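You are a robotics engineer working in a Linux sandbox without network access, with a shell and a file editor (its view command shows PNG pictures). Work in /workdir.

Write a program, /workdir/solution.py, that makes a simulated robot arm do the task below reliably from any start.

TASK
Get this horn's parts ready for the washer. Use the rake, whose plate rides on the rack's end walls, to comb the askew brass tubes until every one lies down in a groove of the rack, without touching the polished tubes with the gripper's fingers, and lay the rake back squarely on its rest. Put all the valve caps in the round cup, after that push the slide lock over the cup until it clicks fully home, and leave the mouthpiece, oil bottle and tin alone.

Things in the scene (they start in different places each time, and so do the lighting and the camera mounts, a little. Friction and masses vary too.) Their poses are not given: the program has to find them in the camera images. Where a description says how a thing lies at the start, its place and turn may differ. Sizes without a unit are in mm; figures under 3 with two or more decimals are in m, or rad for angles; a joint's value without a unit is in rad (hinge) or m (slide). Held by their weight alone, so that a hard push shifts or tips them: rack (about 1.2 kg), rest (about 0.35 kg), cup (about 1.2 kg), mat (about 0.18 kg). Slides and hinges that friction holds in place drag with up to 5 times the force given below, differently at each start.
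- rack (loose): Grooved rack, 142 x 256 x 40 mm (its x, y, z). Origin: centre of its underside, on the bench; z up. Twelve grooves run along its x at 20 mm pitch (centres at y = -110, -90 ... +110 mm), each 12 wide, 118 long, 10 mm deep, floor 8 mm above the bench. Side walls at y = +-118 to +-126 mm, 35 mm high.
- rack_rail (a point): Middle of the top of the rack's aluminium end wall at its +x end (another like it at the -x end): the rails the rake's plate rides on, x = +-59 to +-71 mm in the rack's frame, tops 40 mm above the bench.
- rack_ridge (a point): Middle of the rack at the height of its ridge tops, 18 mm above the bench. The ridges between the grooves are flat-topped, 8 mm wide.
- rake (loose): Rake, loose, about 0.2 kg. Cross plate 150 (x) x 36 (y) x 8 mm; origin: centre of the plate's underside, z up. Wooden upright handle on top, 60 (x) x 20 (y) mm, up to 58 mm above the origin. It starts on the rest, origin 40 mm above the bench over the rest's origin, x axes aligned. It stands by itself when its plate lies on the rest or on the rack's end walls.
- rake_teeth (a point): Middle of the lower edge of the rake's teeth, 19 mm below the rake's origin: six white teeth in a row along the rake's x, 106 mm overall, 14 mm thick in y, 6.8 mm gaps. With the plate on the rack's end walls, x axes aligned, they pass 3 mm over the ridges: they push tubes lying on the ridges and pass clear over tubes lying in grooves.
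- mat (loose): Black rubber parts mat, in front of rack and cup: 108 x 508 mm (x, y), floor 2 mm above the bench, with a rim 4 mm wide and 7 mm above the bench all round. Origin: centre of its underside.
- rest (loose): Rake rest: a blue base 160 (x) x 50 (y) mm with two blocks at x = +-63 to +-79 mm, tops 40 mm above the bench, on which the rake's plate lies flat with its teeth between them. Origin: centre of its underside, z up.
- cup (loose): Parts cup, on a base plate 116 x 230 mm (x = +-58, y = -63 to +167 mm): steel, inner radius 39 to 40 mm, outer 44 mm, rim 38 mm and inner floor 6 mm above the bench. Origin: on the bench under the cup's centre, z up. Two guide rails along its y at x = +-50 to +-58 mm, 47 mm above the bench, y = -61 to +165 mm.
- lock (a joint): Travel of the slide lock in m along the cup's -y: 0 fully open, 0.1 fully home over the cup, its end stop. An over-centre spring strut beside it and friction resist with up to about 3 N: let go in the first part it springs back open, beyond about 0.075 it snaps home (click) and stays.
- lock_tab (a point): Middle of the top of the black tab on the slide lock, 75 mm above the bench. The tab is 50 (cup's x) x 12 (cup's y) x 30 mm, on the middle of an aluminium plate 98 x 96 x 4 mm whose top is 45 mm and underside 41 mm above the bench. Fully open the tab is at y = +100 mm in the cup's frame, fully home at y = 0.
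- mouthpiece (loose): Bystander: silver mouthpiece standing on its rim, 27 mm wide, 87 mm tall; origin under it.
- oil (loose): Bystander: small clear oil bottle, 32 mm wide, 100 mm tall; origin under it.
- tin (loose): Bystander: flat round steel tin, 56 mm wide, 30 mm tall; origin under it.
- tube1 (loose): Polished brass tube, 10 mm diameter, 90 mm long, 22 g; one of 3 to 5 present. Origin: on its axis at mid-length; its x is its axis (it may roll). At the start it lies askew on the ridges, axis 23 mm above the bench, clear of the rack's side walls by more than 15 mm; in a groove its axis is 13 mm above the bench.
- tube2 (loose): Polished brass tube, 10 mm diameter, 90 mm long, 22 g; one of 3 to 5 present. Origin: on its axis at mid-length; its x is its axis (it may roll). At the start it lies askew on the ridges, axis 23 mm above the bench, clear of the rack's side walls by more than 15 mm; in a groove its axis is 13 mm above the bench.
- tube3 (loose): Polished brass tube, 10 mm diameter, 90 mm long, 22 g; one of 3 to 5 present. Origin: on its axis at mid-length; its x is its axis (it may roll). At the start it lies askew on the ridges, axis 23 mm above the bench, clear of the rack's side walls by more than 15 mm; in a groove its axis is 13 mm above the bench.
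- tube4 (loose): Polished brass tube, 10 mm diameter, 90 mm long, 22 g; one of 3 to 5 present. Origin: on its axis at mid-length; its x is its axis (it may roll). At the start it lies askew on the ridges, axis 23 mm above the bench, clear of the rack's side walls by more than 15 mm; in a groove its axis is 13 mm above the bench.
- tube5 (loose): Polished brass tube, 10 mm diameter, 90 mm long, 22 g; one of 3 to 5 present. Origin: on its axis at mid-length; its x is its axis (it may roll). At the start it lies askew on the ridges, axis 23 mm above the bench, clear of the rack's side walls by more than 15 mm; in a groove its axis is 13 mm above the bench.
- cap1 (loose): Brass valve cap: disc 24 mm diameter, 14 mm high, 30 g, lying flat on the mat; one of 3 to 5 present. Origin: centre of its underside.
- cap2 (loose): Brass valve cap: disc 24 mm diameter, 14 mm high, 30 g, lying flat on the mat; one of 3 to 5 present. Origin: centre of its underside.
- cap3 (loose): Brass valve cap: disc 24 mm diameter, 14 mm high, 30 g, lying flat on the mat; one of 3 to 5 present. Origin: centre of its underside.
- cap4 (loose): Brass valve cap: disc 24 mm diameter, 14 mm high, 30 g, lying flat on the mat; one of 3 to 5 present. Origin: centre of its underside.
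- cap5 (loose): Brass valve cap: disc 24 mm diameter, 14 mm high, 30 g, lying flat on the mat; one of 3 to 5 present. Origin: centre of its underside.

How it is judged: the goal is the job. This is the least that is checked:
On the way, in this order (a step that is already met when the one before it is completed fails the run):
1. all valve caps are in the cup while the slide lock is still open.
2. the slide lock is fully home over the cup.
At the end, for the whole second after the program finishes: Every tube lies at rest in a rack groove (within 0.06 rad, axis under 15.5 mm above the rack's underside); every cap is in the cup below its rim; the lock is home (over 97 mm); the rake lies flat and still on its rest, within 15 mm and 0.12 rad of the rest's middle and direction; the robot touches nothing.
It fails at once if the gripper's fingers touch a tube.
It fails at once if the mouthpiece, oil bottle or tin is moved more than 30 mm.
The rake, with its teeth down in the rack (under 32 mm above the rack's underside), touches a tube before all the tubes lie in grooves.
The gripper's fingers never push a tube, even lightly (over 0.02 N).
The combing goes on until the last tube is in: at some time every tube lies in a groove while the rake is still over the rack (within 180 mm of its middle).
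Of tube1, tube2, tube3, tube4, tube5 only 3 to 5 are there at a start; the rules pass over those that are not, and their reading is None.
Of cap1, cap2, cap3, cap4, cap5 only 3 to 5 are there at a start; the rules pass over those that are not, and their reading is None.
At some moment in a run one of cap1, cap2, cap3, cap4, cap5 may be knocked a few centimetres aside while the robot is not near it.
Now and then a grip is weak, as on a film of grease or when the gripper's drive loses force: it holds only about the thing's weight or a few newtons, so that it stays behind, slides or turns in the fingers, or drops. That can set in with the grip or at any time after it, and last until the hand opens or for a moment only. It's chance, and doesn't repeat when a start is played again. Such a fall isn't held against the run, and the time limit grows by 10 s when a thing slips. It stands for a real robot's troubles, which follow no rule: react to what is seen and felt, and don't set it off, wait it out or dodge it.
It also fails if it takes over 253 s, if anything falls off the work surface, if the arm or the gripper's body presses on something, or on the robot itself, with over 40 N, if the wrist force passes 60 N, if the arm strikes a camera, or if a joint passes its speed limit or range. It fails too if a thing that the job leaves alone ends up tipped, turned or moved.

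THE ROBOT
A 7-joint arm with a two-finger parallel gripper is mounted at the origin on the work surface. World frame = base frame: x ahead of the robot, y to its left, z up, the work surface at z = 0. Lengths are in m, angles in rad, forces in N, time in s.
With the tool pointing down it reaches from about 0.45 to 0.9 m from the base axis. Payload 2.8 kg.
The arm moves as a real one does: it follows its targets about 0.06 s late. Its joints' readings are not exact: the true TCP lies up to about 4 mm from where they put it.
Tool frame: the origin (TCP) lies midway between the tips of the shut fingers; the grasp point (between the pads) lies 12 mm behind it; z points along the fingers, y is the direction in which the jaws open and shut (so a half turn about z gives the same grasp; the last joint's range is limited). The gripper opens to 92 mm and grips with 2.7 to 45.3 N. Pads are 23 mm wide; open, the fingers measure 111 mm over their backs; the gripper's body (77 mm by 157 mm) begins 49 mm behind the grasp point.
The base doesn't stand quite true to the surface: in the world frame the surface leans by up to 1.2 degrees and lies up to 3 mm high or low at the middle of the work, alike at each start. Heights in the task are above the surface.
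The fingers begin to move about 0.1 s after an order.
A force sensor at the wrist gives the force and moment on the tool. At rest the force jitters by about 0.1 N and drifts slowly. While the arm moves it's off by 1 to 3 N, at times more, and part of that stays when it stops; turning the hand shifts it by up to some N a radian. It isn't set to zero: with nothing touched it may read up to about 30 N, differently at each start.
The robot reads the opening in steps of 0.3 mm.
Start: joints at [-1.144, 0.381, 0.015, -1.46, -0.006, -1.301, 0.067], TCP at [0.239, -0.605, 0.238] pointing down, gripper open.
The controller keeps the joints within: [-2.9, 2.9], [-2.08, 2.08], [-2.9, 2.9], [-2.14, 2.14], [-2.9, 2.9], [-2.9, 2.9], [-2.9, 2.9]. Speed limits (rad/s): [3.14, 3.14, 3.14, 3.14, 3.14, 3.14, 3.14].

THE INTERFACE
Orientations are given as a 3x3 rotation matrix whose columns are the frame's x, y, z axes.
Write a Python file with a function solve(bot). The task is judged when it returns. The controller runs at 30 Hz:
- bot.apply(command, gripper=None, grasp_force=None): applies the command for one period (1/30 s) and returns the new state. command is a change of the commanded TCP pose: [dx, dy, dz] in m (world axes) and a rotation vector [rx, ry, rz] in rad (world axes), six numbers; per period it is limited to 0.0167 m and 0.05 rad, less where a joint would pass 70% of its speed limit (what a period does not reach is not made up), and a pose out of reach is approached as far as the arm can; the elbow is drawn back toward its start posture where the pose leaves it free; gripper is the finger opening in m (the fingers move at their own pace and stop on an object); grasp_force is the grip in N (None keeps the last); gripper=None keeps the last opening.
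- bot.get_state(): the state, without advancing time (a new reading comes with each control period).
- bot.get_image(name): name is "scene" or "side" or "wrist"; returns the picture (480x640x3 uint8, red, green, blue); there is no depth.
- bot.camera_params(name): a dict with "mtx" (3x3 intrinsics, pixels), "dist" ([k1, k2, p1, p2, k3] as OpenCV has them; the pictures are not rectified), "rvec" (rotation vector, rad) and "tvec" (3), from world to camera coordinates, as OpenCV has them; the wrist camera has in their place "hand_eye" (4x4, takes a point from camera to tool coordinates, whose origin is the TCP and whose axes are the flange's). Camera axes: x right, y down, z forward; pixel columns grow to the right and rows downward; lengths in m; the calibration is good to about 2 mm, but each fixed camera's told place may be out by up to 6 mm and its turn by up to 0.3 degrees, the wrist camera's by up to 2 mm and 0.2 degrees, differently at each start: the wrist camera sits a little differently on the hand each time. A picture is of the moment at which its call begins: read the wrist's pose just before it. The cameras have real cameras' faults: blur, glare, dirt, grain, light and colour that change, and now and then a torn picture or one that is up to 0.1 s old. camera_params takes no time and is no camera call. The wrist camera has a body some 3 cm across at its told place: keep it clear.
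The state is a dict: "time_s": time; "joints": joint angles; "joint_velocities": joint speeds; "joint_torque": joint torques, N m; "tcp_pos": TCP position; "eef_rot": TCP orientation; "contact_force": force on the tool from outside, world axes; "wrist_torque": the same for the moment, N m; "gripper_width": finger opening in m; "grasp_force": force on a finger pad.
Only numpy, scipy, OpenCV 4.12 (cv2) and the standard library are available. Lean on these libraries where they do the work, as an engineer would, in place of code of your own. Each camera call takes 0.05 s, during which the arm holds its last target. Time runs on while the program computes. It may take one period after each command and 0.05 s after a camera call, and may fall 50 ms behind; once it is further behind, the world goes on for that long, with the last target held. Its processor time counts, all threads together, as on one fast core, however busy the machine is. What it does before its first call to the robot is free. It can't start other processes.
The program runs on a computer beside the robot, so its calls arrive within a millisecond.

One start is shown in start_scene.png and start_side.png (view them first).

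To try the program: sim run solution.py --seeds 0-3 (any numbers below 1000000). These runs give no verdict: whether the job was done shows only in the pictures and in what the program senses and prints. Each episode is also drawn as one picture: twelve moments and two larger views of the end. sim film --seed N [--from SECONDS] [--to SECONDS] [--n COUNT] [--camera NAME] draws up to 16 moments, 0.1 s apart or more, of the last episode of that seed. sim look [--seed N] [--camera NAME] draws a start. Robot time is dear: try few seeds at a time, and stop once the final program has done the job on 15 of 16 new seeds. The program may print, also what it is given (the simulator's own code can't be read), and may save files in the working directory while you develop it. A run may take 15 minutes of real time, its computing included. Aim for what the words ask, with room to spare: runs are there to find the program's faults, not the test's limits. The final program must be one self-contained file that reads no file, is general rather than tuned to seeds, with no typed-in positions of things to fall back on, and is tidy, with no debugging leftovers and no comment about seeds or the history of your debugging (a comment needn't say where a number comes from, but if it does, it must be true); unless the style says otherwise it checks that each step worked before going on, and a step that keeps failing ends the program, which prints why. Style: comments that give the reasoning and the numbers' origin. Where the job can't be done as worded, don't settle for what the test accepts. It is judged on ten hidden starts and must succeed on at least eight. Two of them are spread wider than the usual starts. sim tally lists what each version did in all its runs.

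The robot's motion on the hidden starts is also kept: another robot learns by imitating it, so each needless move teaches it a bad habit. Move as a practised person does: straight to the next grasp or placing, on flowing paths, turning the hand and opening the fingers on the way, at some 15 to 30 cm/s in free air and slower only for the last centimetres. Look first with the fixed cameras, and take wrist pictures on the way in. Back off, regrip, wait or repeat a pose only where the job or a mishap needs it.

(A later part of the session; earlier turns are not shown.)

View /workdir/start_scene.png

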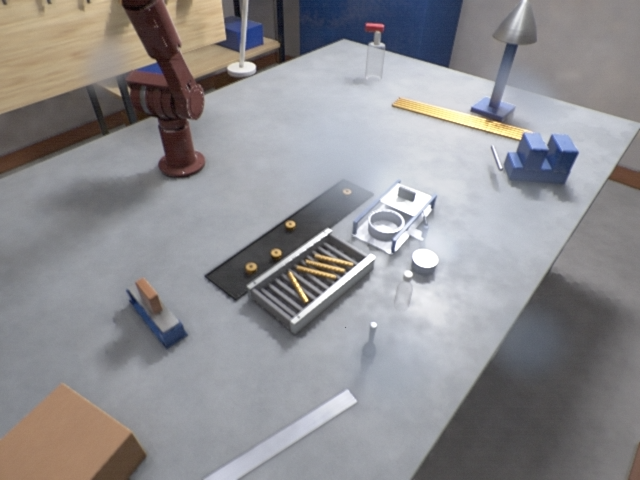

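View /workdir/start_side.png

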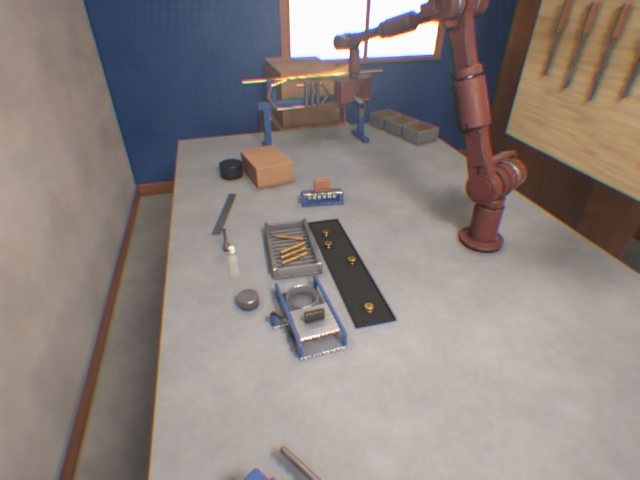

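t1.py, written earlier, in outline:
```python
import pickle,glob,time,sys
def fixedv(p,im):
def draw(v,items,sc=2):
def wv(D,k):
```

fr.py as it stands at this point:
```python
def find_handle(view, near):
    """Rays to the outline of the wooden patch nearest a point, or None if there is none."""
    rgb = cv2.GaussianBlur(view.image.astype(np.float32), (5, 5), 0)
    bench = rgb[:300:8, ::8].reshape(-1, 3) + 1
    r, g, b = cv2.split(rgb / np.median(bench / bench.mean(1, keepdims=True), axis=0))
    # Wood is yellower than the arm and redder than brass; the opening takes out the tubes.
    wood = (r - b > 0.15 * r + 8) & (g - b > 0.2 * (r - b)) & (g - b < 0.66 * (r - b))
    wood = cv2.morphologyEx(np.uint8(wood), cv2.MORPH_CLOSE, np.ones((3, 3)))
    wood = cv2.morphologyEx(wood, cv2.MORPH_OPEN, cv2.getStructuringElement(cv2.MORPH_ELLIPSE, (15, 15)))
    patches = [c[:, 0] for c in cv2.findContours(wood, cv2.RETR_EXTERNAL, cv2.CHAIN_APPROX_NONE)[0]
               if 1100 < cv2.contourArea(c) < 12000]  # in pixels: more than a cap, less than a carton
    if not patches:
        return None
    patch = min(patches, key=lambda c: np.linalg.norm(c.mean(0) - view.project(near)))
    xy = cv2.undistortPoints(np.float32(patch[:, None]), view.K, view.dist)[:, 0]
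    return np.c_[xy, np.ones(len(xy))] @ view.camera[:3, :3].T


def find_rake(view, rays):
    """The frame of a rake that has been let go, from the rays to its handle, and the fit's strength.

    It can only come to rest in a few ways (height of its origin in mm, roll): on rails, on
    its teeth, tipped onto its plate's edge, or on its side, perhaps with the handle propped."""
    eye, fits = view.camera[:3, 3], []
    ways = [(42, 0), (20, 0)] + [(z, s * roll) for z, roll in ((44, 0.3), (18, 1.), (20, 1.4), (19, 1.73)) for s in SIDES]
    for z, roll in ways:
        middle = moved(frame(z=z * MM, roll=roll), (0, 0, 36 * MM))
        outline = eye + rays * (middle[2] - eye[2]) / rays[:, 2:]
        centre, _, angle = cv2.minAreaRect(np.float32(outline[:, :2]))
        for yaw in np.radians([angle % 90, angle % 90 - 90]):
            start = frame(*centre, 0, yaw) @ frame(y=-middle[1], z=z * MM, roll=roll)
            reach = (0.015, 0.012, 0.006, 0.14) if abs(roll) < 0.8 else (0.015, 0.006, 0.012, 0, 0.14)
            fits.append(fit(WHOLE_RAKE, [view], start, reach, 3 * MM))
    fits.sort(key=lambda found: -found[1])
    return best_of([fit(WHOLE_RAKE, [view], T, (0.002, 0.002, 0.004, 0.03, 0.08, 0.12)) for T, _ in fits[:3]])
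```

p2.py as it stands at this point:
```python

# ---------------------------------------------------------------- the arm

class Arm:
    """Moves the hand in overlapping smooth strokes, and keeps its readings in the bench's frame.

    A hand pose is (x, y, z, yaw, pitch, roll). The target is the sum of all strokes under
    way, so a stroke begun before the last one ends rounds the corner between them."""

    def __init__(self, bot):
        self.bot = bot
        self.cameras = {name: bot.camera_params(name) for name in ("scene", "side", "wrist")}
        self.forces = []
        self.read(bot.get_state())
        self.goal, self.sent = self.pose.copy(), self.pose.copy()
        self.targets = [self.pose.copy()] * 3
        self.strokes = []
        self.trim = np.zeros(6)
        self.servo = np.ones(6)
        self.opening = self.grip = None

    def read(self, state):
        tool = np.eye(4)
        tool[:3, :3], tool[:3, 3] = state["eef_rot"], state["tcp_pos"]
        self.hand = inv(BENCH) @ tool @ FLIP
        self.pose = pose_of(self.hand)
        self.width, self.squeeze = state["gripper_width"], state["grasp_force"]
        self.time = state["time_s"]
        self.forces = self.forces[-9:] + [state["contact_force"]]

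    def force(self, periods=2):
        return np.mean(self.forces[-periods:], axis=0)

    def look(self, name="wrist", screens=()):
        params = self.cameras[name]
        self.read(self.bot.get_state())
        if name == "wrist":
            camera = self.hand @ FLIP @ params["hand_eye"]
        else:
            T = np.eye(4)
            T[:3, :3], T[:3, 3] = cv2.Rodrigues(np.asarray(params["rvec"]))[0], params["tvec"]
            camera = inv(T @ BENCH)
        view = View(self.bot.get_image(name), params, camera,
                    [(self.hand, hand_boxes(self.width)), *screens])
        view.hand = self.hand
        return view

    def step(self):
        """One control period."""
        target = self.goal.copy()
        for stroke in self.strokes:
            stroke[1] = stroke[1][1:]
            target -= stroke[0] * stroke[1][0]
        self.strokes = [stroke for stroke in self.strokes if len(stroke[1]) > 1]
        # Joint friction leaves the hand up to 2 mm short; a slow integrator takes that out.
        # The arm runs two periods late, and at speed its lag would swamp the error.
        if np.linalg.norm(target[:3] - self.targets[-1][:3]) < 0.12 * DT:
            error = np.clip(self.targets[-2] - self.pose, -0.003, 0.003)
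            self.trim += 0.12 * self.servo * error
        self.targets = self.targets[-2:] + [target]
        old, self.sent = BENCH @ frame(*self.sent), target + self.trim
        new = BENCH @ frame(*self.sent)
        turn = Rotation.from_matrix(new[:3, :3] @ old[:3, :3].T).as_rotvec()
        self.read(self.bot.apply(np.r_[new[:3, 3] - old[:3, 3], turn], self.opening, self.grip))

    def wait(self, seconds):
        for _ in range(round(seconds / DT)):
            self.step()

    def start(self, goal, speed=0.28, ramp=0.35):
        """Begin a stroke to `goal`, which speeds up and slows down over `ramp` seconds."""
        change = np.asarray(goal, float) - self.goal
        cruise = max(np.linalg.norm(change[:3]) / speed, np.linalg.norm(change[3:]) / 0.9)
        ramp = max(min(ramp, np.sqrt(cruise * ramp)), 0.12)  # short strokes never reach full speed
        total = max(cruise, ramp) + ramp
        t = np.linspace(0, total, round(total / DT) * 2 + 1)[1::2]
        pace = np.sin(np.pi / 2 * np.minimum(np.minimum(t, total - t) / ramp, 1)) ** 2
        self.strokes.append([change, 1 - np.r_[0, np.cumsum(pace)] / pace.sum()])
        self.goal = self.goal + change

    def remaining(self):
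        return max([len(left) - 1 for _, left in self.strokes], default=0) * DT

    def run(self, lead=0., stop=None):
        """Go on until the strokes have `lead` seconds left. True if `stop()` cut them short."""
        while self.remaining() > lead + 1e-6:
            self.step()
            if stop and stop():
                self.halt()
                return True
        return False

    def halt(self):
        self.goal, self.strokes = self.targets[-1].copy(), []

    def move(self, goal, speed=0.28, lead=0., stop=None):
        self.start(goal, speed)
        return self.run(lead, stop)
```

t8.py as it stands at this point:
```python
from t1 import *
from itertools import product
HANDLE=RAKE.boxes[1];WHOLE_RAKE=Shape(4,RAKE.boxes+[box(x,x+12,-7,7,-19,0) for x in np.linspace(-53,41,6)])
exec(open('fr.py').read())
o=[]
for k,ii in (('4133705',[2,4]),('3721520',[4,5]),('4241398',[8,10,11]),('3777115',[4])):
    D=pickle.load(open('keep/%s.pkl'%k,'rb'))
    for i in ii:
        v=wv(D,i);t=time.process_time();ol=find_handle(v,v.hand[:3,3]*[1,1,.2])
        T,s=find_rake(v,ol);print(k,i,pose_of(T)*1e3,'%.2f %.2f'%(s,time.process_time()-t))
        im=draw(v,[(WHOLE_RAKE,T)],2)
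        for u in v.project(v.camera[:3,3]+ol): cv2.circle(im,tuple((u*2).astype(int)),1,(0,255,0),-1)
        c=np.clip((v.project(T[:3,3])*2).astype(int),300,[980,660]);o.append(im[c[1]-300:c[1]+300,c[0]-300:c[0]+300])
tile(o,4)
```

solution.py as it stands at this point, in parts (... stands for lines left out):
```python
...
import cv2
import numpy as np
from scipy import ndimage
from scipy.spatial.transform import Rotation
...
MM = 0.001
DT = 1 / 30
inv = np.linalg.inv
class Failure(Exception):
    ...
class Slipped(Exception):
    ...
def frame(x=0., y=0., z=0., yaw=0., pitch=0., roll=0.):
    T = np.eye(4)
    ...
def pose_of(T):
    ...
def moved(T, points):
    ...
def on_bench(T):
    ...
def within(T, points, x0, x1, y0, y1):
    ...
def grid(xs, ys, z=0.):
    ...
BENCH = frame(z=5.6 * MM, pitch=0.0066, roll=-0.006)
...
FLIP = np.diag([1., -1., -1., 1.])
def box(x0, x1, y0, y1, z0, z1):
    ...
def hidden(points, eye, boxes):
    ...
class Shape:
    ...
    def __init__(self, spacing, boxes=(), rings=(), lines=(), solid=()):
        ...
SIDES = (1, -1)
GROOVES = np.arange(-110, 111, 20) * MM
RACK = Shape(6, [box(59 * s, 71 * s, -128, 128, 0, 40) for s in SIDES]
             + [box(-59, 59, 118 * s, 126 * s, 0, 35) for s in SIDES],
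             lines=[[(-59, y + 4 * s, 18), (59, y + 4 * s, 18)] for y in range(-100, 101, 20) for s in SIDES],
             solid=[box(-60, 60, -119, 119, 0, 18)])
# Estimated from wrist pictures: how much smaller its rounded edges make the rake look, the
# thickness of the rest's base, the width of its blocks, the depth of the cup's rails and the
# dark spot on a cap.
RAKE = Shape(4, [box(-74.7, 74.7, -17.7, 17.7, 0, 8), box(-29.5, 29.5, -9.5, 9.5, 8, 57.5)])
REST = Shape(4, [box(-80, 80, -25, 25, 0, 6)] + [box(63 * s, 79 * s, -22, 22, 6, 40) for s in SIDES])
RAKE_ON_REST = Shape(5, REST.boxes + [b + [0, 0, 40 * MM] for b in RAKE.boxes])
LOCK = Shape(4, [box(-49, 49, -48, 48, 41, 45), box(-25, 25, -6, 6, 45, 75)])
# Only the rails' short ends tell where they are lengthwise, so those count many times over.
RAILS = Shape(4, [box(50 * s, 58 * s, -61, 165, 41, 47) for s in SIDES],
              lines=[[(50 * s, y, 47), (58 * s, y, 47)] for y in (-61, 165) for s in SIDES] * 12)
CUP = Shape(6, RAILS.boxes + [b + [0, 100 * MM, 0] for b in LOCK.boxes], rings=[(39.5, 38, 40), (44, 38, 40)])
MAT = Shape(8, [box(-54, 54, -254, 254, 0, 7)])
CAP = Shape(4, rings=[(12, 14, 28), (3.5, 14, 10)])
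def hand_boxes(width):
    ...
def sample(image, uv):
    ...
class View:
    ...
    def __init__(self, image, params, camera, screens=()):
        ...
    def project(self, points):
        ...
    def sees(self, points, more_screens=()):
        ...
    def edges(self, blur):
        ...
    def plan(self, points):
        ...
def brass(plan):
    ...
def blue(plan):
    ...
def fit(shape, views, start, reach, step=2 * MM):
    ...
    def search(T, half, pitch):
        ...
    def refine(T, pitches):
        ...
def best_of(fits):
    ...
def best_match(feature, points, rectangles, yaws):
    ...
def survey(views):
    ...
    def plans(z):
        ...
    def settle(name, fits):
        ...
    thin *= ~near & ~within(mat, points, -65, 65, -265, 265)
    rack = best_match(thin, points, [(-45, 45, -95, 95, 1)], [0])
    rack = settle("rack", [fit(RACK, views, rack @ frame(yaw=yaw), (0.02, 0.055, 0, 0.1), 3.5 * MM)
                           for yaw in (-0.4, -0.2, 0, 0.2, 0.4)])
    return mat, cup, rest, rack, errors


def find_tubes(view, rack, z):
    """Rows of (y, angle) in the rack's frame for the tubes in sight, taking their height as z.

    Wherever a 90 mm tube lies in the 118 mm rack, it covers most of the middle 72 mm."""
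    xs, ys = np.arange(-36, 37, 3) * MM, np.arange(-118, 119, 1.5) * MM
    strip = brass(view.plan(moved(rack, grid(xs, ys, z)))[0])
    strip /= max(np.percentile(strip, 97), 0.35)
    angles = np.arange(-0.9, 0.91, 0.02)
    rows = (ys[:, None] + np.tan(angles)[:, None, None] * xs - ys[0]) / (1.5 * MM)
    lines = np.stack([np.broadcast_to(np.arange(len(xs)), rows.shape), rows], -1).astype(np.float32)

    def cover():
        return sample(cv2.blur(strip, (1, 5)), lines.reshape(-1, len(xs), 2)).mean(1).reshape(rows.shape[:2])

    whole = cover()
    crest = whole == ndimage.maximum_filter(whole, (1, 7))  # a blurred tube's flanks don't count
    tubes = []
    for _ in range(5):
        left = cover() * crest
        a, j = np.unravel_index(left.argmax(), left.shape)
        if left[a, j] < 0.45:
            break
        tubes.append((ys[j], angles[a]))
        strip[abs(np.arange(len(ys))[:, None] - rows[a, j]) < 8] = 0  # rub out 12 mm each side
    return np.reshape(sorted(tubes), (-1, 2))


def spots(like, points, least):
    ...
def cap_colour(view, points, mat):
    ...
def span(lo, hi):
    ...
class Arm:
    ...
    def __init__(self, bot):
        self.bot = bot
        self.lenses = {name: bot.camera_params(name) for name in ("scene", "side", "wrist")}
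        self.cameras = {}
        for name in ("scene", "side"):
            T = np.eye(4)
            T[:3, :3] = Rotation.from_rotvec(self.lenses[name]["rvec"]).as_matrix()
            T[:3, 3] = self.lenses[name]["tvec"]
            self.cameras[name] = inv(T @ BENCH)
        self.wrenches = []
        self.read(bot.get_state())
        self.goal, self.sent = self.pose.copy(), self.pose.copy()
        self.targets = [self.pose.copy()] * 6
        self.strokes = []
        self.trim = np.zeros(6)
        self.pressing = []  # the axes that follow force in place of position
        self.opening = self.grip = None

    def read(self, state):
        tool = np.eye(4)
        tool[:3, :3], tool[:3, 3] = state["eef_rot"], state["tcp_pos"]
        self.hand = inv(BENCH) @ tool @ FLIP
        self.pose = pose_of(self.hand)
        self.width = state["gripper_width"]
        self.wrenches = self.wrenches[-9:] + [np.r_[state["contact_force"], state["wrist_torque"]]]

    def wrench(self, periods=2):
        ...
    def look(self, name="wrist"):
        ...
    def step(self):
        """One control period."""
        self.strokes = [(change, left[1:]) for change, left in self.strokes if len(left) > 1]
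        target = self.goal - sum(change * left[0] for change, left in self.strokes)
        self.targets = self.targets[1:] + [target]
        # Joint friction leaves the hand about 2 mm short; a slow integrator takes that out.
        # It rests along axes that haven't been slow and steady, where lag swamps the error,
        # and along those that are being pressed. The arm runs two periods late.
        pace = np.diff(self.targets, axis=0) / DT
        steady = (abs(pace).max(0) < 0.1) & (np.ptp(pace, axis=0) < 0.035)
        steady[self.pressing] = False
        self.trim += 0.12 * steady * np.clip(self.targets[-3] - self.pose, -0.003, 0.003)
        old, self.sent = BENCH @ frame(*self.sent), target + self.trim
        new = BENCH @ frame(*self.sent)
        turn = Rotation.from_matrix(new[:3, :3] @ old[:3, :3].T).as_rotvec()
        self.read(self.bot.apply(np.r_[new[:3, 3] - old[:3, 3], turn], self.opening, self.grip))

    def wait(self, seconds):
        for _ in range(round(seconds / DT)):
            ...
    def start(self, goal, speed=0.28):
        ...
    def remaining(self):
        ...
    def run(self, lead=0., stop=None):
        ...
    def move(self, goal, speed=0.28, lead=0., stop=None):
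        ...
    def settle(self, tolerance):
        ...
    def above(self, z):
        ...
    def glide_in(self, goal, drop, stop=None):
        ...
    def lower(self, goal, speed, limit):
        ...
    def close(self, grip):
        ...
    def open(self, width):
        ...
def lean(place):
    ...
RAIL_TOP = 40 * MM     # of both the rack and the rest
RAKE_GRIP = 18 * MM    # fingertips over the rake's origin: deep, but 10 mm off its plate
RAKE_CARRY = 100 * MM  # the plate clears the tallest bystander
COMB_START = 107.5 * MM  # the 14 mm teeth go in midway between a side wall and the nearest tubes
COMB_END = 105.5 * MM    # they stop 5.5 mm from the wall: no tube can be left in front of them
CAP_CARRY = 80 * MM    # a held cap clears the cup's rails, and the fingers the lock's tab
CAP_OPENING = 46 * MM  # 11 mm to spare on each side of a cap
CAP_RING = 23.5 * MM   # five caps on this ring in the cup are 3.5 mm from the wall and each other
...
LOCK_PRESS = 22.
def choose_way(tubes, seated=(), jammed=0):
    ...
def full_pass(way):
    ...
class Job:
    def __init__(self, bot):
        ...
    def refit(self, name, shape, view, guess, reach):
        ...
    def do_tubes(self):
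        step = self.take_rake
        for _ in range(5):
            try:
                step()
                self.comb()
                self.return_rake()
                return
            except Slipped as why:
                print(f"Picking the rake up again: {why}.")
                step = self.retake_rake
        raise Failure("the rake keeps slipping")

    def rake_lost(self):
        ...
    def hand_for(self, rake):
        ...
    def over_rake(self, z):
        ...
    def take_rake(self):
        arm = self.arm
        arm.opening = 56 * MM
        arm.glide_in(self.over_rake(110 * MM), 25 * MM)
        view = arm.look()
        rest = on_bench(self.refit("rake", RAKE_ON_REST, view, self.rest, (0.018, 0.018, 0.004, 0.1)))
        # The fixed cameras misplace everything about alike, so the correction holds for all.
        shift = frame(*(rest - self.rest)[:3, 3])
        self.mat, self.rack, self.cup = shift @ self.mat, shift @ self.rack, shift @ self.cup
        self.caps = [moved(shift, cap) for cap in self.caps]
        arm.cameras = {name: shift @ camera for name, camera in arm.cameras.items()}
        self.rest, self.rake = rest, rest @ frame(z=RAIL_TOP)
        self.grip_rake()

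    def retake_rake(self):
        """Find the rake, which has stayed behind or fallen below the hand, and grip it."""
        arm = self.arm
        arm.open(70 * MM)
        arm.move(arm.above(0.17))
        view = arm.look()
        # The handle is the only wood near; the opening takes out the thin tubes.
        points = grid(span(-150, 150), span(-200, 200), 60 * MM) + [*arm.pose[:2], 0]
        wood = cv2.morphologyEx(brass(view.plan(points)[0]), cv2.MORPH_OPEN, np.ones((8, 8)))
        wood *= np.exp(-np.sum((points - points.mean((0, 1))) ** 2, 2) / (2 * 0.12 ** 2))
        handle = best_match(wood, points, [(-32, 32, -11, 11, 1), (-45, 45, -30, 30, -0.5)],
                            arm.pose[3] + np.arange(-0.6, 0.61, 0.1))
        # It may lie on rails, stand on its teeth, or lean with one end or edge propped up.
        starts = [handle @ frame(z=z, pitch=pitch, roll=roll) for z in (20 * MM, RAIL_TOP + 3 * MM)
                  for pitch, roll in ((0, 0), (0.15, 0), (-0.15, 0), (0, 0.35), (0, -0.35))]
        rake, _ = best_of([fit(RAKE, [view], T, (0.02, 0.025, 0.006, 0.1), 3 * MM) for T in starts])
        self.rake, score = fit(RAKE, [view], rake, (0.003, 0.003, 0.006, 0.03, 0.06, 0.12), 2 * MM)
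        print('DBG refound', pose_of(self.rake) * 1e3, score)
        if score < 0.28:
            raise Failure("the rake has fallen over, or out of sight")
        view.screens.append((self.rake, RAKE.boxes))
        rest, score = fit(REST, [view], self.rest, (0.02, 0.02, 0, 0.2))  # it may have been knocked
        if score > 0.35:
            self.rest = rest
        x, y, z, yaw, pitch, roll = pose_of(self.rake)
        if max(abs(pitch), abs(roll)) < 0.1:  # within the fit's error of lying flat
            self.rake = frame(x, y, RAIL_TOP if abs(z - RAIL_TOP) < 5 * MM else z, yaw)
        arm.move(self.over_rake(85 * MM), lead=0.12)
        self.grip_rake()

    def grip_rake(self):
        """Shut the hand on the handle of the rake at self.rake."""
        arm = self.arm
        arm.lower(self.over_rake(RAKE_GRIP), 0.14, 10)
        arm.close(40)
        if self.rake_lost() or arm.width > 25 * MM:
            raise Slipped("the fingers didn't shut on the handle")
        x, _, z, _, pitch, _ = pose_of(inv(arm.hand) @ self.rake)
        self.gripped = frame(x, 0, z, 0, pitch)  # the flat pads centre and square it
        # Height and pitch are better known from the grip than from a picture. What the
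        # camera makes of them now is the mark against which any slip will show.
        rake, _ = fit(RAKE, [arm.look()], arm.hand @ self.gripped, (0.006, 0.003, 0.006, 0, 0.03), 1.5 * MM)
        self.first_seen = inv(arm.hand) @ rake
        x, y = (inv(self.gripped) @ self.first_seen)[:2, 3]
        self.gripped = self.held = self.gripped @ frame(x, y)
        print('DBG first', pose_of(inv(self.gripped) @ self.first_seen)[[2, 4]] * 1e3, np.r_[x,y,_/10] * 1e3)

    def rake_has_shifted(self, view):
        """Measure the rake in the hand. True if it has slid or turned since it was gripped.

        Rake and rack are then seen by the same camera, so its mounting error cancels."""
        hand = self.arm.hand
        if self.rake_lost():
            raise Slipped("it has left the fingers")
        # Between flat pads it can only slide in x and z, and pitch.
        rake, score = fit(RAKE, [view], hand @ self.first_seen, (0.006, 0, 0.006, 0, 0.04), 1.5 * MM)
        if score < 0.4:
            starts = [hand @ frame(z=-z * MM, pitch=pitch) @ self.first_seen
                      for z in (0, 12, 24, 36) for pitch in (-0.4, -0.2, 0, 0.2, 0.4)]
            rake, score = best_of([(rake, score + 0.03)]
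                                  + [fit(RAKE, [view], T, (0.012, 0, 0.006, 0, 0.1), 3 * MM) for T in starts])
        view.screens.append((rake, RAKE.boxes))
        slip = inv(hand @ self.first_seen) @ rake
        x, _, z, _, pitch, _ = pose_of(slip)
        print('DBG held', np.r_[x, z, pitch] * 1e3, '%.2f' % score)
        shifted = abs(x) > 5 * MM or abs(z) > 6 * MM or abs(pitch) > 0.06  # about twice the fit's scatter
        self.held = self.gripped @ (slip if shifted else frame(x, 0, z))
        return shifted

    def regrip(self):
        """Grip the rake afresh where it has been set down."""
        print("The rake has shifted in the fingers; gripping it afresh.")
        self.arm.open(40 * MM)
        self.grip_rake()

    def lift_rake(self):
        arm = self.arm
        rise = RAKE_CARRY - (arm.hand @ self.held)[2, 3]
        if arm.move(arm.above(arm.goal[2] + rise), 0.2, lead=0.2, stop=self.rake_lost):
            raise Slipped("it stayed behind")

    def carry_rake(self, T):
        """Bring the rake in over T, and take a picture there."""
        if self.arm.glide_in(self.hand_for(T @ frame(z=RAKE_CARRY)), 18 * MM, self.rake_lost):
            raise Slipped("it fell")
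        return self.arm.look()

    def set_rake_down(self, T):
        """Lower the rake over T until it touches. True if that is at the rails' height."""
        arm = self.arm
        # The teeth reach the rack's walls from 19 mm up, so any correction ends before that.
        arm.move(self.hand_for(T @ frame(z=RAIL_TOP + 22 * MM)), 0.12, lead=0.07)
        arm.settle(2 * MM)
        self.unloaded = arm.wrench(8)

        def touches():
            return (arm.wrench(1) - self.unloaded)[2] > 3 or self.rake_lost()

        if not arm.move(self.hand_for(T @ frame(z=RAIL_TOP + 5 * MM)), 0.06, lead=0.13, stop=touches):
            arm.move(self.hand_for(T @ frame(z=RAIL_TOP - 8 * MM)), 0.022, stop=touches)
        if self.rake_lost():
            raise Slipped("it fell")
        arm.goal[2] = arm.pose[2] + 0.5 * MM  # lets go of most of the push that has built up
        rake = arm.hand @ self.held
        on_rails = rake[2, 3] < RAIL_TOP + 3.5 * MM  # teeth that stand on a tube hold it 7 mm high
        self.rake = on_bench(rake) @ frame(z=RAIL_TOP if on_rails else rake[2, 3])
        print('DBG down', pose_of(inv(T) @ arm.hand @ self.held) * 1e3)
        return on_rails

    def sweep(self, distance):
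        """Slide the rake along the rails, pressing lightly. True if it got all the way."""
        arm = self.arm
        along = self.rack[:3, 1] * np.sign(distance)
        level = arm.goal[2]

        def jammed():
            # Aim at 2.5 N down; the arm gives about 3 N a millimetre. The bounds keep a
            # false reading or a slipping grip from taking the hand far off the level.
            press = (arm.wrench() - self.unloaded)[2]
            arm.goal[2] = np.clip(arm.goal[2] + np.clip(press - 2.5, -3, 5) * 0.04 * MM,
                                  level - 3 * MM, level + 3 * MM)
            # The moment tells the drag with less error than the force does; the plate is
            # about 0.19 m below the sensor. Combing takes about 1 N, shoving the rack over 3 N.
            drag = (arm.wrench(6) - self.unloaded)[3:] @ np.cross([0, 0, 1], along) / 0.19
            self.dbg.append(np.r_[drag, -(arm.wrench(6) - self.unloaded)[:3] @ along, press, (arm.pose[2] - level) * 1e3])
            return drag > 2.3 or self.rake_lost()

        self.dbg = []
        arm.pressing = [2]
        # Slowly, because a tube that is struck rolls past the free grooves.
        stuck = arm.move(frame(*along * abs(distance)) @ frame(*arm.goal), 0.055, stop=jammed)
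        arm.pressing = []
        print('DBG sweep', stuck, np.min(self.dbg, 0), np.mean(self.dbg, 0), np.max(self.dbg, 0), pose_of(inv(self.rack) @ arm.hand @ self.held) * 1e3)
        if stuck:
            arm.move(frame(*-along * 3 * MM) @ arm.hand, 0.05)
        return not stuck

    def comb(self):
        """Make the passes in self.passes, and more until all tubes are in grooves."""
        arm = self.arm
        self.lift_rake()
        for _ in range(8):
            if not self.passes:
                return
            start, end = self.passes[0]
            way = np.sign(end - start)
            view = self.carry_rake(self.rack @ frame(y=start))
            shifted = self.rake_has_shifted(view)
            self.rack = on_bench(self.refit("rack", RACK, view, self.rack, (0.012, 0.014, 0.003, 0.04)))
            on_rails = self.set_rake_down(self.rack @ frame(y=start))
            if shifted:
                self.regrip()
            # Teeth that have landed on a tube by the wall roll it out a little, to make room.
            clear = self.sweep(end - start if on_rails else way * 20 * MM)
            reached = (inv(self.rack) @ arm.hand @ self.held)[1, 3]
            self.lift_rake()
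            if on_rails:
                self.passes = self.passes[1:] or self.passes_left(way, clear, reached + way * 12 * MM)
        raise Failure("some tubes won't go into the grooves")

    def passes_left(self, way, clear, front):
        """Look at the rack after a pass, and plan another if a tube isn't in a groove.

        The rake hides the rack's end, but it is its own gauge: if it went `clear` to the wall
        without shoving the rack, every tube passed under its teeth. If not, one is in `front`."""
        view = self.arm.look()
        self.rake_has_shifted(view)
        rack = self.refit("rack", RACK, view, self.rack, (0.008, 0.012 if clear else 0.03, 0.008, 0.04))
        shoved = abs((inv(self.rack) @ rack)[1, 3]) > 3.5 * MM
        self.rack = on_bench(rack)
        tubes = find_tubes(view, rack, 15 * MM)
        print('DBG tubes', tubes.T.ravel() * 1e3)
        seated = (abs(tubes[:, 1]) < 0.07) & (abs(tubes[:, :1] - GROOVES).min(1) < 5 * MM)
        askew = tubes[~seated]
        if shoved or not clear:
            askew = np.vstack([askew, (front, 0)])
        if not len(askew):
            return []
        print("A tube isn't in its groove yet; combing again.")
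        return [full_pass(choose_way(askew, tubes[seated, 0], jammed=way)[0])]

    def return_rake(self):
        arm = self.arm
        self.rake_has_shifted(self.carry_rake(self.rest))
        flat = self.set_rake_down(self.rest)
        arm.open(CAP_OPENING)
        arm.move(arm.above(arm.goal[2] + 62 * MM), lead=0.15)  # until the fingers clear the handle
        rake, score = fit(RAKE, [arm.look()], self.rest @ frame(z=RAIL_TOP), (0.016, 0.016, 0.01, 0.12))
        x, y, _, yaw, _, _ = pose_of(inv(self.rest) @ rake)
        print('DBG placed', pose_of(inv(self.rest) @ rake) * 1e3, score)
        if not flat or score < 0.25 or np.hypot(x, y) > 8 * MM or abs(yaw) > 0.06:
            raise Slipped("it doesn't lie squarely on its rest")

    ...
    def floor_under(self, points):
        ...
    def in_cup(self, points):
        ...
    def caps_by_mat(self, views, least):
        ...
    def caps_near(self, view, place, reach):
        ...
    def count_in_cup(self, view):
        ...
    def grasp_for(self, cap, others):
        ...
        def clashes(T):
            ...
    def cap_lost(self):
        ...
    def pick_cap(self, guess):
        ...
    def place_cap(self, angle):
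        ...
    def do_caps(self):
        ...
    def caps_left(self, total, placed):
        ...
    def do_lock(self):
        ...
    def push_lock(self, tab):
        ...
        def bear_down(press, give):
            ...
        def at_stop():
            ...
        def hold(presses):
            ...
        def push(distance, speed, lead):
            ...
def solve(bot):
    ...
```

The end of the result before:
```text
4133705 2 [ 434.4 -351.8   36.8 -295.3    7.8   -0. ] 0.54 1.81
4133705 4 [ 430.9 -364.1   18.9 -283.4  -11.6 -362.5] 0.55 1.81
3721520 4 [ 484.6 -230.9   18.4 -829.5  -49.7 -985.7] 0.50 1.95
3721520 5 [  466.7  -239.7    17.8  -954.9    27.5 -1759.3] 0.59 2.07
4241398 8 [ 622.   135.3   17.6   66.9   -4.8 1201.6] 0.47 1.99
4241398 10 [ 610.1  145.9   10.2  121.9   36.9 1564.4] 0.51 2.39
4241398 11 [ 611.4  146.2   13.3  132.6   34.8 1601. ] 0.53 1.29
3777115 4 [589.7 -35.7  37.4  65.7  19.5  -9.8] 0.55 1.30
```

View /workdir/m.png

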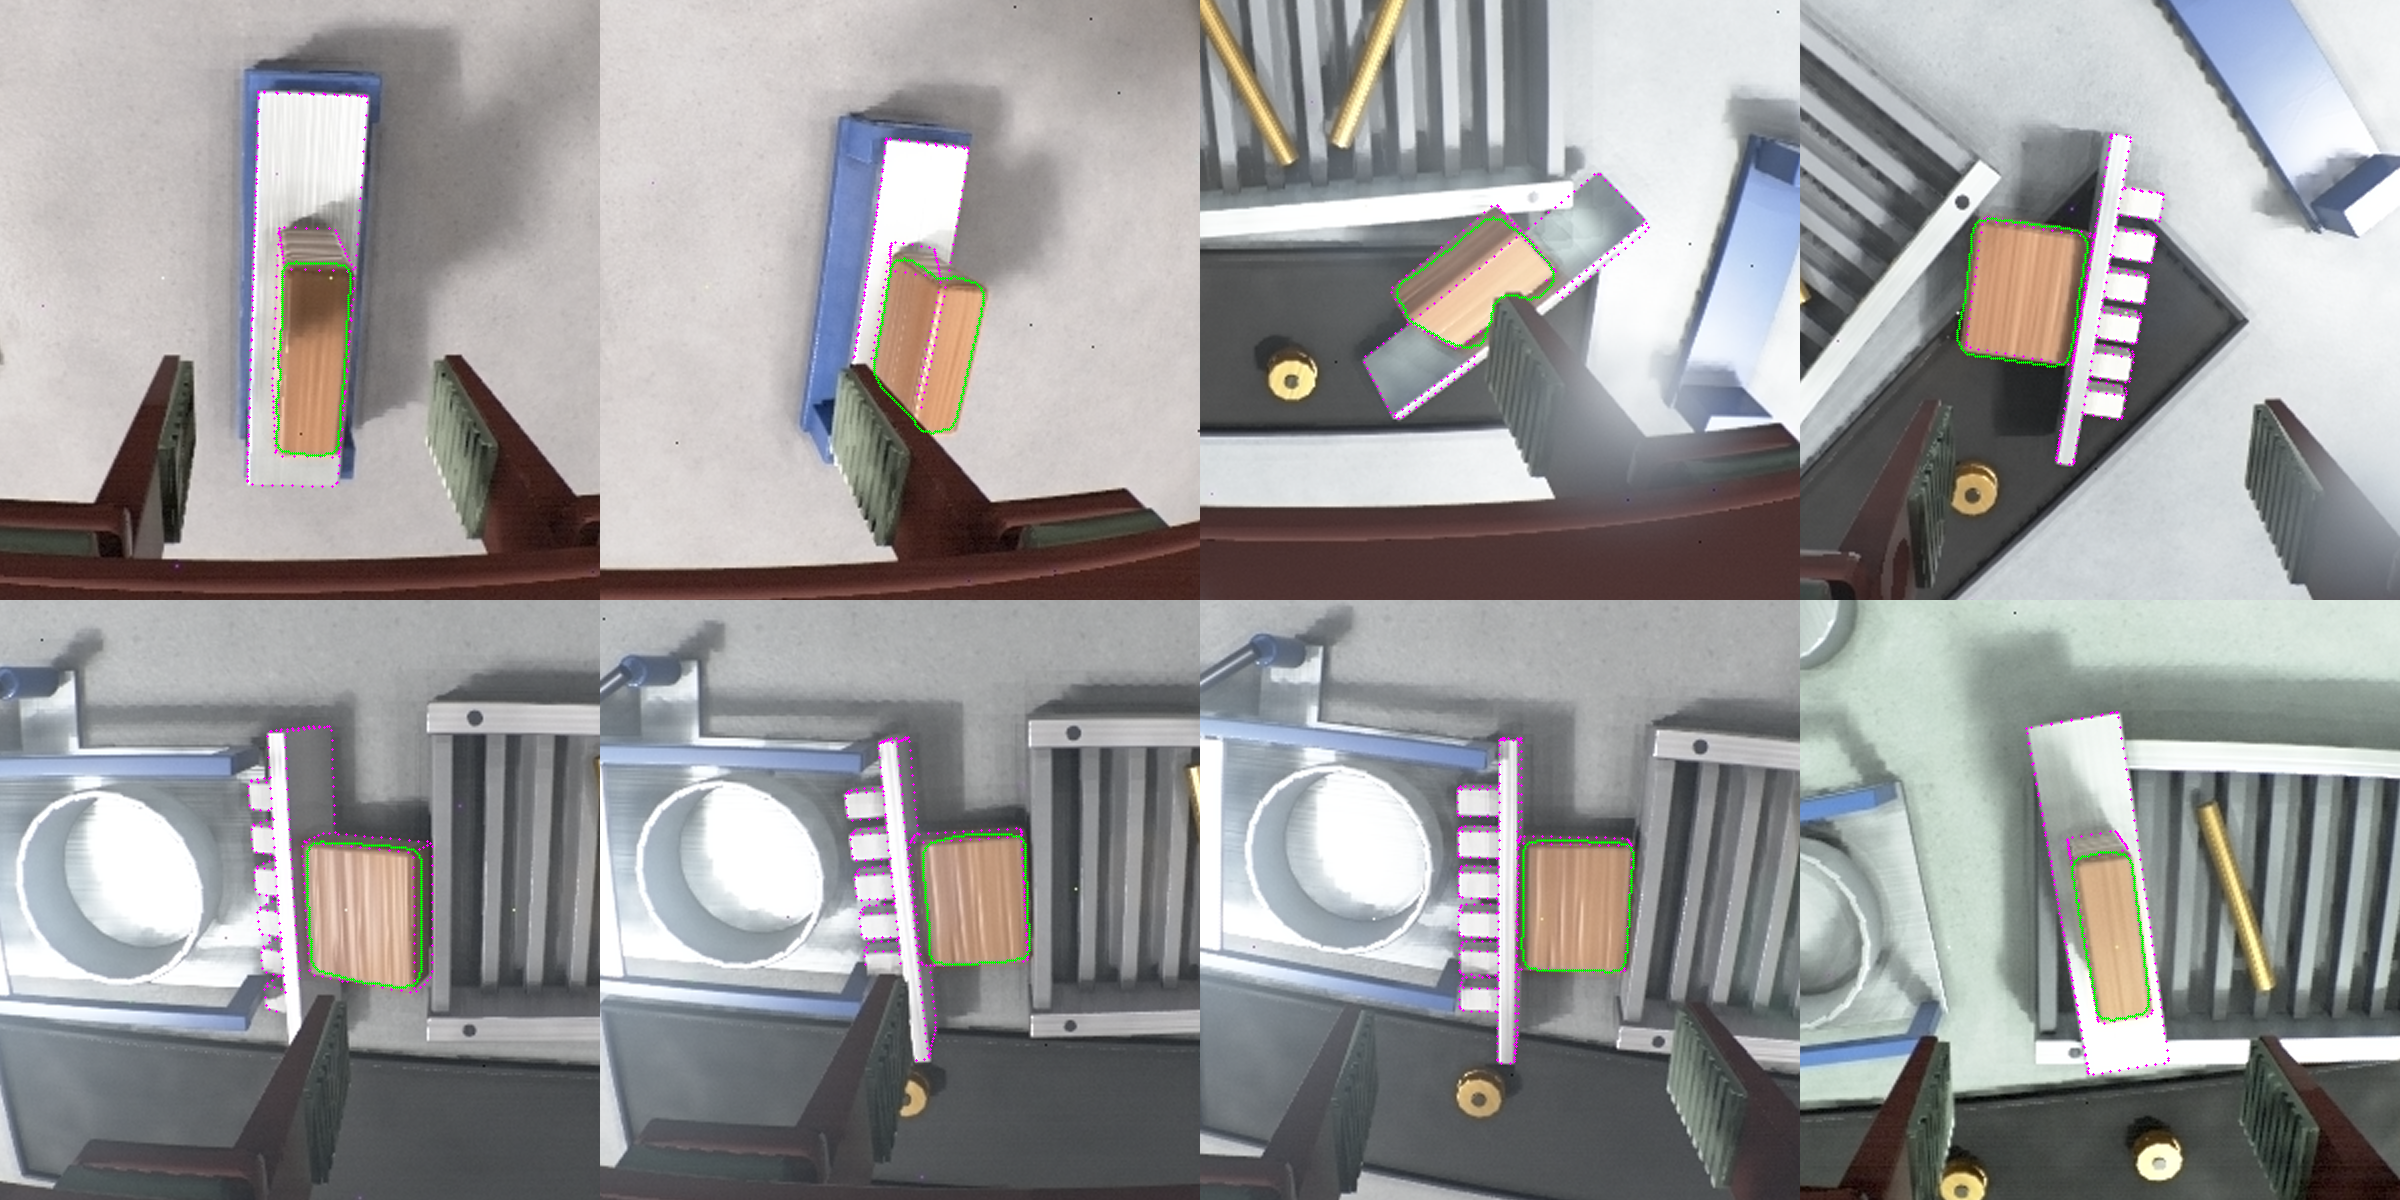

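```bash
cd /workdir; python3 - <<'E'
s=open('solution.py').read()
fr=open('fr.py').read()
fr=fr.replace("def find_rake(view, rays):",'''def rate_rake(view, rays, rake, score):
    """A fit's edge strength, cut down unless its handle covers the wooden patch."""
    eye = view.camera[:3, 3]
    handle = RAKE.boxes[1] + np.array([[-2], [2]]) * MM
    return rake, score * hidden(moved(inv(rake), eye + rays), moved(inv(rake), eye), [handle]).mean()


def find_rake(view, rays, last):''')
fr=fr.replace("""    eye, fits = view.camera[:3, 3], []
""","""    rake, score = rate_rake(view, rays, *fit(WHOLE_RAKE, [view], last, (0.01, 0.015, 0.004, 0.1)))
    if score > 0.42:
        return rake, score
    eye, fits = view.camera[:3, 3], []
""").replace("    It can only come","    Unless it is still where it was `last`, it can only come").replace("fits.append(fit(WHOLE_RAKE, [view], start, reach, 3 * MM))","fits.append(rate_rake(view, rays, *fit(WHOLE_RAKE, [view], start, reach, 3 * MM)))")
fr=fr.replace("    return best_of([fit(WHOLE_RAKE, [view], T, (0.002, 0.002, 0.004, 0.03, 0.08, 0.12)) for T, _ in fits[:3]])","    reach = (0.002, 0.002, 0.004, 0.03, 0.08, 0.12)\n    return best_of([rate_rake(view, rays, *fit(WHOLE_RAKE, [view], T, reach)) for T, _ in fits[:3]])")
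s=s.replace("def find_tubes(",fr+"\n\ndef find_tubes(")
s=s.replace("REST = Shape(4, [box(-80","WHOLE_RAKE = Shape(4, RAKE.boxes + [box(x, x + 12, -7, 7, -19, 0) for x in np.linspace(-53, 41, 6)])\nREST = Shape(4, [box(-80")
# arm safety
s=s.replace("""        self.read(bot.get_state())
        self.goal,""","""        self.read(bot.get_state())
        self.idle = self.wrench()[:3]  # the force reading with nothing touched
        self.goal,""")
s=s.replace("""        self.width = state["gripper_width"]
""","""        self.width, self.squeeze = state["gripper_width"], state["grasp_force"]
""")
s=s.replace("""        steady[self.pressing] = False
""","""        steady[self.pressing] = False
        load = self.wrench()[:3] - self.idle
        if np.linalg.norm(load) < 8:
            self.idle = self.idle + 0.02 * load  # follows the sensor's drift
        elif not self.pressing:
            steady[:] = False
            if np.linalg.norm(load) > 35:
                raise Failure("the hand has run into something")
""").replace("        # and along those that are being pressed.","        # and where something is in the way.")
a=s.index("    def retake_rake");b=s.index("    def passes_left")
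s=s[:a]+'''    def retake_rake(self):
        """Find the rake, which has stayed behind or fallen near the hand, and grip it."""
        arm = self.arm
        arm.open(80 * MM)
        arm.move(arm.above(0.17))
        for _ in range(3):
            view = arm.look()
            rays = find_handle(view, np.r_[arm.pose[:2], 0.05])
            if rays is None:
                arm.move(frame(-0.03, 0, 0.04) @ frame(*arm.goal))  # back off for a wider view
                continue
            ray, eye = rays.mean(0), view.camera[:3, 3]
            handle = eye + ray * (0.05 - eye[2]) / ray[2]
            x, y, _ = moved(inv(arm.hand), handle)
            if -0.015 < x < 0.08 and abs(y) < 0.045:  # straight below, and clear of the fingers
                rake, score = find_rake(view, rays, self.rake)
                print('DBG refound', pose_of(rake) * 1e3, score)
                if score > 0.3:
                    break
            arm.move(frame(*handle[:2], 0.17, arm.goal[3], lean(handle - [0.03, 0, 0])) @ frame(x=-0.03))
        else:
            raise Failure("the rake is nowhere to be seen")
        view.screens.append((rake, WHOLE_RAKE.boxes))
        self.check_rest(view)
        x, y, z, yaw, pitch, roll = pose_of(rake)
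        if abs(roll) > 0.6:
            self.stand_rake_up(rake)
            self.take_rake()
            return
        if max(abs(pitch), abs(roll)) < 0.1:  # within the fit's error of lying flat
            rake = frame(x, y, RAIL_TOP if abs(z - RAIL_TOP) < 6 * MM else z, yaw)
        self.rake = rake
        arm.opening = 56 * MM
        arm.move(self.over_rake(85 * MM), lead=0.1)
        self.grip_rake()

    def check_rest(self, view):
        """Follow the rest if the picture clearly shows that it has been knocked."""
        rest, score = fit(REST, [view], self.rest, (0.02, 0.02, 0.004, 0.2), 2.5 * MM)
        print('DBG rest', pose_of(inv(self.rest) @ rest)[:4] * 1e3, score)
        if score > 0.45:
            self.rest = on_bench(rest)

    def stand_rake_up(self, rake):
        """Take a toppled rake by its handle's ends, and tilt the hand to stand it on its rest.

        The hand leans toward the handle's top to pick it up, so that it needn't tilt as far
        afterward, and its camera then ends up on the upper side."""
        arm = self.arm
        print("The rake has toppled; standing it on its rest.")
        x, y, z = moved(rake, (0, 0, 38 * MM))
        grasp = frame(x, y, max(z - 5 * MM, 9 * MM), np.arctan2(rake[1, 2], rake[0, 2]), 0.45)
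        arm.move(grasp @ frame(z=0.09), lead=0.1)
        arm.lower(grasp, 0.07, 6)
        arm.close(45)
        if not 55 * MM < arm.width < 65 * MM:
            raise Slipped("the fingers didn't shut on the handle's ends")
        self.held = inv(arm.hand) @ rake
        self.held[1, 3] = 0  # the fingers centre it
        rest = min(self.rest, self.rest @ frame(yaw=np.pi),
                   key=lambda T: abs(pose_of(self.hand_for(T))[3] - arm.goal[3]))  # either way round
        arm.move(arm.above(0.14), lead=0.15)
        arm.move(self.hand_for(rest @ frame(z=RAKE_CARRY)), 0.2)
        self.set_rake_down(rest)
        arm.open(85 * MM)
        arm.move(frame(z=0.05) @ frame(*arm.goal), lead=0.1)
        arm.move(self.rest @ frame(z=0.17), lead=0.3)
        self.rake = self.rest @ frame(z=RAIL_TOP)

    def grip_rake(self):
        """Shut the hand on the handle of the rake at self.rake."""
        arm = self.arm
        if arm.lower(self.over_rake(RAKE_GRIP), 0.13, 7):
            raise Slipped("the fingers met something on the way down")
        arm.close(40)
        if self.rake_lost() or arm.width > 25 * MM:
            raise Slipped("the fingers didn't shut on the handle")
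        x, _, z, _, pitch, _ = pose_of(inv(arm.hand) @ self.rake)
        self.gripped = frame(x, 0, z, 0, pitch)  # the flat pads centre and square it
        # Height and pitch are better known from the grip than from a picture. What the
        # camera makes of them now is the mark against which any slip will show.
        rake, _ = fit(RAKE, [arm.look()], arm.hand @ self.gripped, (0.006, 0.003, 0.006, 0, 0.03), 1.5 * MM)
        self.first_seen = inv(arm.hand) @ rake
        x, y = (inv(self.gripped) @ self.first_seen)[:2, 3]
        self.gripped = self.held = self.gripped @ frame(x, y)
        print('DBG first', pose_of(inv(self.gripped) @ self.first_seen)[[2, 4]] * 1e3, np.r_[x,y,_/10] * 1e3)

    def rake_is_loose(self, view):
        """Measure the rake in the hand. True if it has slid or turned, or the grip has gone weak.

        Rake and rack are then seen by the same camera, so its mounting error cancels."""
        hand = self.arm.hand
        if self.rake_lost():
            raise Slipped("it has left the fingers")

        def slip_of(rake):
            slip = inv(hand @ self.first_seen) @ rake
            x, _, z, _, pitch, _ = pose_of(slip)
            return slip, abs(x) > 5 * MM or abs(z) > 6 * MM or abs(pitch) > 0.06  # beyond the fit's scatter

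        # Between flat pads it can only slide in x and z, and pitch.
        rake, score = fit(RAKE, [view], hand @ self.first_seen, (0.006, 0, 0.006, 0, 0.04), 1.5 * MM)
        if score < 0.38 or slip_of(rake)[1]:
            starts = [hand @ frame(z=-z * MM, pitch=pitch) @ self.first_seen
                      for z in (0, 12, 24, 36) for pitch in (-0.4, -0.2, 0, 0.2, 0.4)]
            rake, score = best_of([(rake, score + 0.03)]  # a new place must be clearly better
                                  + [fit(RAKE, [view], T, (0.012, 0, 0.006, 0, 0.1), 3 * MM) for T in starts])
        view.screens.append((rake, RAKE.boxes))
        slip, shifted = slip_of(rake)
        print('DBG held', pose_of(slip)[[0, 2, 4]] * 1e3, '%.2f' % score)
        self.held = self.gripped @ (slip if shifted else frame(*slip[:3, 3]))
        return shifted or self.arm.squeeze < 5  # the rake weighs 2 N

    def lift_rake(self):
        """Lift the rake, and check by a picture, which is returned, that it has come along."""
        arm = self.arm
        support = arm.hand @ self.held
        if arm.move(arm.above(arm.goal[2] + RAKE_CARRY - support[2, 3]), 0.2, lead=0.1, stop=self.rake_lost):
            self.rake = support
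            raise Slipped("it stayed behind")
        view = arm.look()
        if self.rake_is_loose(view):
            self.set_rake_down(frame(z=support[2, 3] - RAIL_TOP) @ on_bench(support))
            raise Slipped("it is loose in the fingers")
        return view

    def carry_rake(self, T):
        """Bring the rake in over T, and take a picture there."""
        if self.arm.glide_in(self.hand_for(T @ frame(z=RAKE_CARRY)), 18 * MM, self.rake_lost):
            raise Slipped("it fell")
        return self.arm.look()

    def set_rake_down(self, T):
        """Lower the rake over T until it touches. True if that is at the rails' height."""
        arm = self.arm

        def descend(z, speed, lead, limit):
            self.unloaded = arm.wrench(8)
            return arm.move(self.hand_for(T @ frame(z=RAIL_TOP + z * MM)), speed, lead,
                            lambda: (arm.wrench(1) - self.unloaded)[2] > limit or self.rake_lost())

        # The teeth reach the rack's walls from 19 mm up, so any correction ends before that.
        if not descend(22, 0.12, 0.07, 6):
            arm.settle(2 * MM)
            if not descend(5, 0.06, 0.13, 3):
                descend(-8, 0.022, 0, 3)
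        arm.goal[2] = arm.pose[2] + 0.5 * MM  # lets go of most of the push that has built up
        if self.rake_lost():
            raise Slipped("it fell")
        rake = arm.hand @ self.held
        on_rails = rake[2, 3] < RAIL_TOP + 3.5 * MM  # teeth that stand on a tube hold it 7 mm high
        self.rake = on_bench(rake) @ frame(z=RAIL_TOP if on_rails else rake[2, 3])
        print('DBG down', pose_of(inv(T) @ arm.hand @ self.held) * 1e3)
        return on_rails

'''+s[s.index("    def sweep("):s.index("    def comb(")]+'''    def comb(self):
        """Make the passes in self.passes, and more until all tubes are in grooves."""
        arm = self.arm
        self.lift_rake()
        for _ in range(8):
            if not self.passes:
                return
            start, end = self.passes[0]
            way = np.sign(end - start)
            view = self.carry_rake(self.rack @ frame(y=start))
            loose = self.rake_is_loose(view)
            self.rack = on_bench(self.refit("rack", RACK, view, self.rack, (0.012, 0.014, 0.003, 0.04)))
            on_rails = self.set_rake_down(self.rack @ frame(y=start))
            if loose:
                raise Slipped("it is loose in the fingers")
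            # Teeth that have landed on a tube by the wall roll it out a little, to make room.
            clear = self.sweep(end - start if on_rails else way * 20 * MM)
            front = (inv(self.rack) @ arm.hand @ self.held)[1, 3] + way * 12 * MM
            view = self.lift_rake()
            if on_rails:
                self.passes = self.passes[1:] or self.passes_left(view, way, clear, front)
        raise Failure("some tubes won't go into the grooves")

'''+s[b:]
s=s.replace("def passes_left(self, way,","def passes_left(self, view, way,").replace("""        view = self.arm.look()
        self.rake_has_shifted(view)
""","")
s=s.replace("self.rake_has_shifted(self.carry_rake(self.rest))","self.rake_is_loose(self.carry_rake(self.rest))  # if it is, it is put down as it now hangs")
s=s.replace("""        rake, score = fit(RAKE, [arm.look()], self.rest @ frame(z=RAIL_TOP), (0.016, 0.016, 0.01, 0.12))
""","""        view = arm.look()
        rake, score = fit(RAKE, [view], self.rest @ frame(z=RAIL_TOP), (0.014, 0.014, 0.008, 0.1))
        view.screens.append((rake, RAKE.boxes))
        self.check_rest(view)
""")
# common shift only once
s=s.replace("""        rest = on_bench(self.refit("rake", RAKE_ON_REST, view, self.rest, (0.018, 0.018, 0.004, 0.1)))
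        # The fixed cameras misplace everything about alike, so the correction holds for all.
        shift = frame(*(rest - self.rest)[:3, 3])
        self.mat, self.rack, self.cup = shift @ self.mat, shift @ self.rack, shift @ self.cup
        self.caps = [moved(shift, cap) for cap in self.caps]
        arm.cameras = {name: shift @ camera for name, camera in arm.cameras.items()}
""","""        rest = on_bench(self.refit("rake", RAKE_ON_REST, view, self.rest, (0.018, 0.018, 0.004, 0.1)))
        # The fixed cameras misplace everything about alike, so the correction holds for all.
        shift = frame(*(rest - self.rest)[:3, 3])
        self.mat, self.rack, self.cup = shift @ self.mat, shift @ self.rack, shift @ self.cup
        self.caps = [moved(shift, cap) for cap in self.caps]
        arm.cameras = {name: shift @ camera for name, camera in arm.cameras.items()}
""")
s=s.replace("""            self.stand_rake_up(rake)
            self.take_rake()
            return
""","""            self.stand_rake_up(rake)
            raise Slipped("it is back on its rest")
""").replace("arm.move(self.rest @ frame(z=0.17), lead=0.3)","arm.move(self.rest @ frame(z=0.17, pitch=lean(self.rest[:3, 3])))").replace("for _ in range(5):\n            try:","for _ in range(7):\n            try:")
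open('solution.py','w').write(s)
E
sed -i '/^HANDLE=/d; /^exec(open(.fr.py/d; s/find_rake(v,ol)/find_rake(v,ol,frame(.44,-.35,.04,-.28))/' t8.py; python3 t8.py
cat > t9.py <<'E'
from t1 import *
import re
for sd in (0,1,2,4,6,7,10,12):
    k=re.search(r'key (\d+)',open('o/%s.txt'%sd).read())[1];D=pickle.load(open('r/%s.pkl'%k,'rb'));I=D['im']
    v=wv(D,2);rest,_=fit(RAKE_ON_REST,[v],on_bench(v.hand),(.018,.018,.004,.1));rest=on_bench(rest)
    i=[i for i,x in enumerate(I) if x[0]=='wrist' and x[1]['gripper_width']>.04 and x[1]['tcp_pos'][2]>.095 and x[1]['time_s']>8][0];v=wv(D,i)
    rake,_=fit(RAKE,[v],rest@frame(z=.04),(.014,.014,.008,.1));v.screens.append((rake,RAKE.boxes));t=time.process_time()
    r,s=fit(REST,[v],rest,(0.02, 0.02, 0.004, 0.2), 2.5 * MM);print(sd,pose_of(inv(rest)@r)*1e3,s,time.process_time()-t)
E
python3 t9.py
```

```text
4133705 2 [ 434.8 -351.9   37.4 -293.7    0.     0. ] 0.54 0.12
4133705 4 [ 434.6 -354.5   35.4 -285.9    0.     0. ] 0.50 0.13
3721520 4 [ 484.6 -230.9   18.4 -829.5  -49.7 -985.7] 0.43 1.32
3721520 5 [  469.2  -238.9    20.7  -951.2    19.  -1618.8] 0.51 1.75
4241398 8 [ 622.   135.3   17.6   66.9   -4.8 1201.6] 0.47 1.34
4241398 10 [ 610.1  145.9   10.2  121.9   36.9 1564.4] 0.50 1.50
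4241398 11 [ 611.4  146.2   13.3  132.6   34.8 1601. ] 0.53 1.36
3777115 4 [589.7 -35.7  37.4  65.7  19.5  -9.8] 0.55 1.64
0 [ -5.6  -1.9 -10.2  21.8   0.    0. ] 0.45640164613723755 0.06540876100000004
1 [-5.3  1.9 -5.5  4.4  0.   0. ] 0.43054506182670593 0.05124690300000001
2 [-4.6 -0.  -7.5 10.9  0.   0. ] 0.42875367403030396 0.06508882799999993
4 [-4.   0.5 -6.8  4.4  0.   0. ] 0.4879451394081116 0.06395729399999972
6 [-5.  -6.6 -3.   0.   0.   0. ] 0.4121188819408417 0.06326986500000009
7 [ 1.6  0.6 -5.8  4.4  0.   0. ] 0.45485177636146545 0.06230746699999967
10 [-5.3 -0.9 -9.2 39.2  0.   0. ] 0.4123714864253998 0.06358628999999993
12 [  0.2  -4.7 -13.   -4.4   0.    0. ] 0.46396854519844055 0.0658547610000002
```

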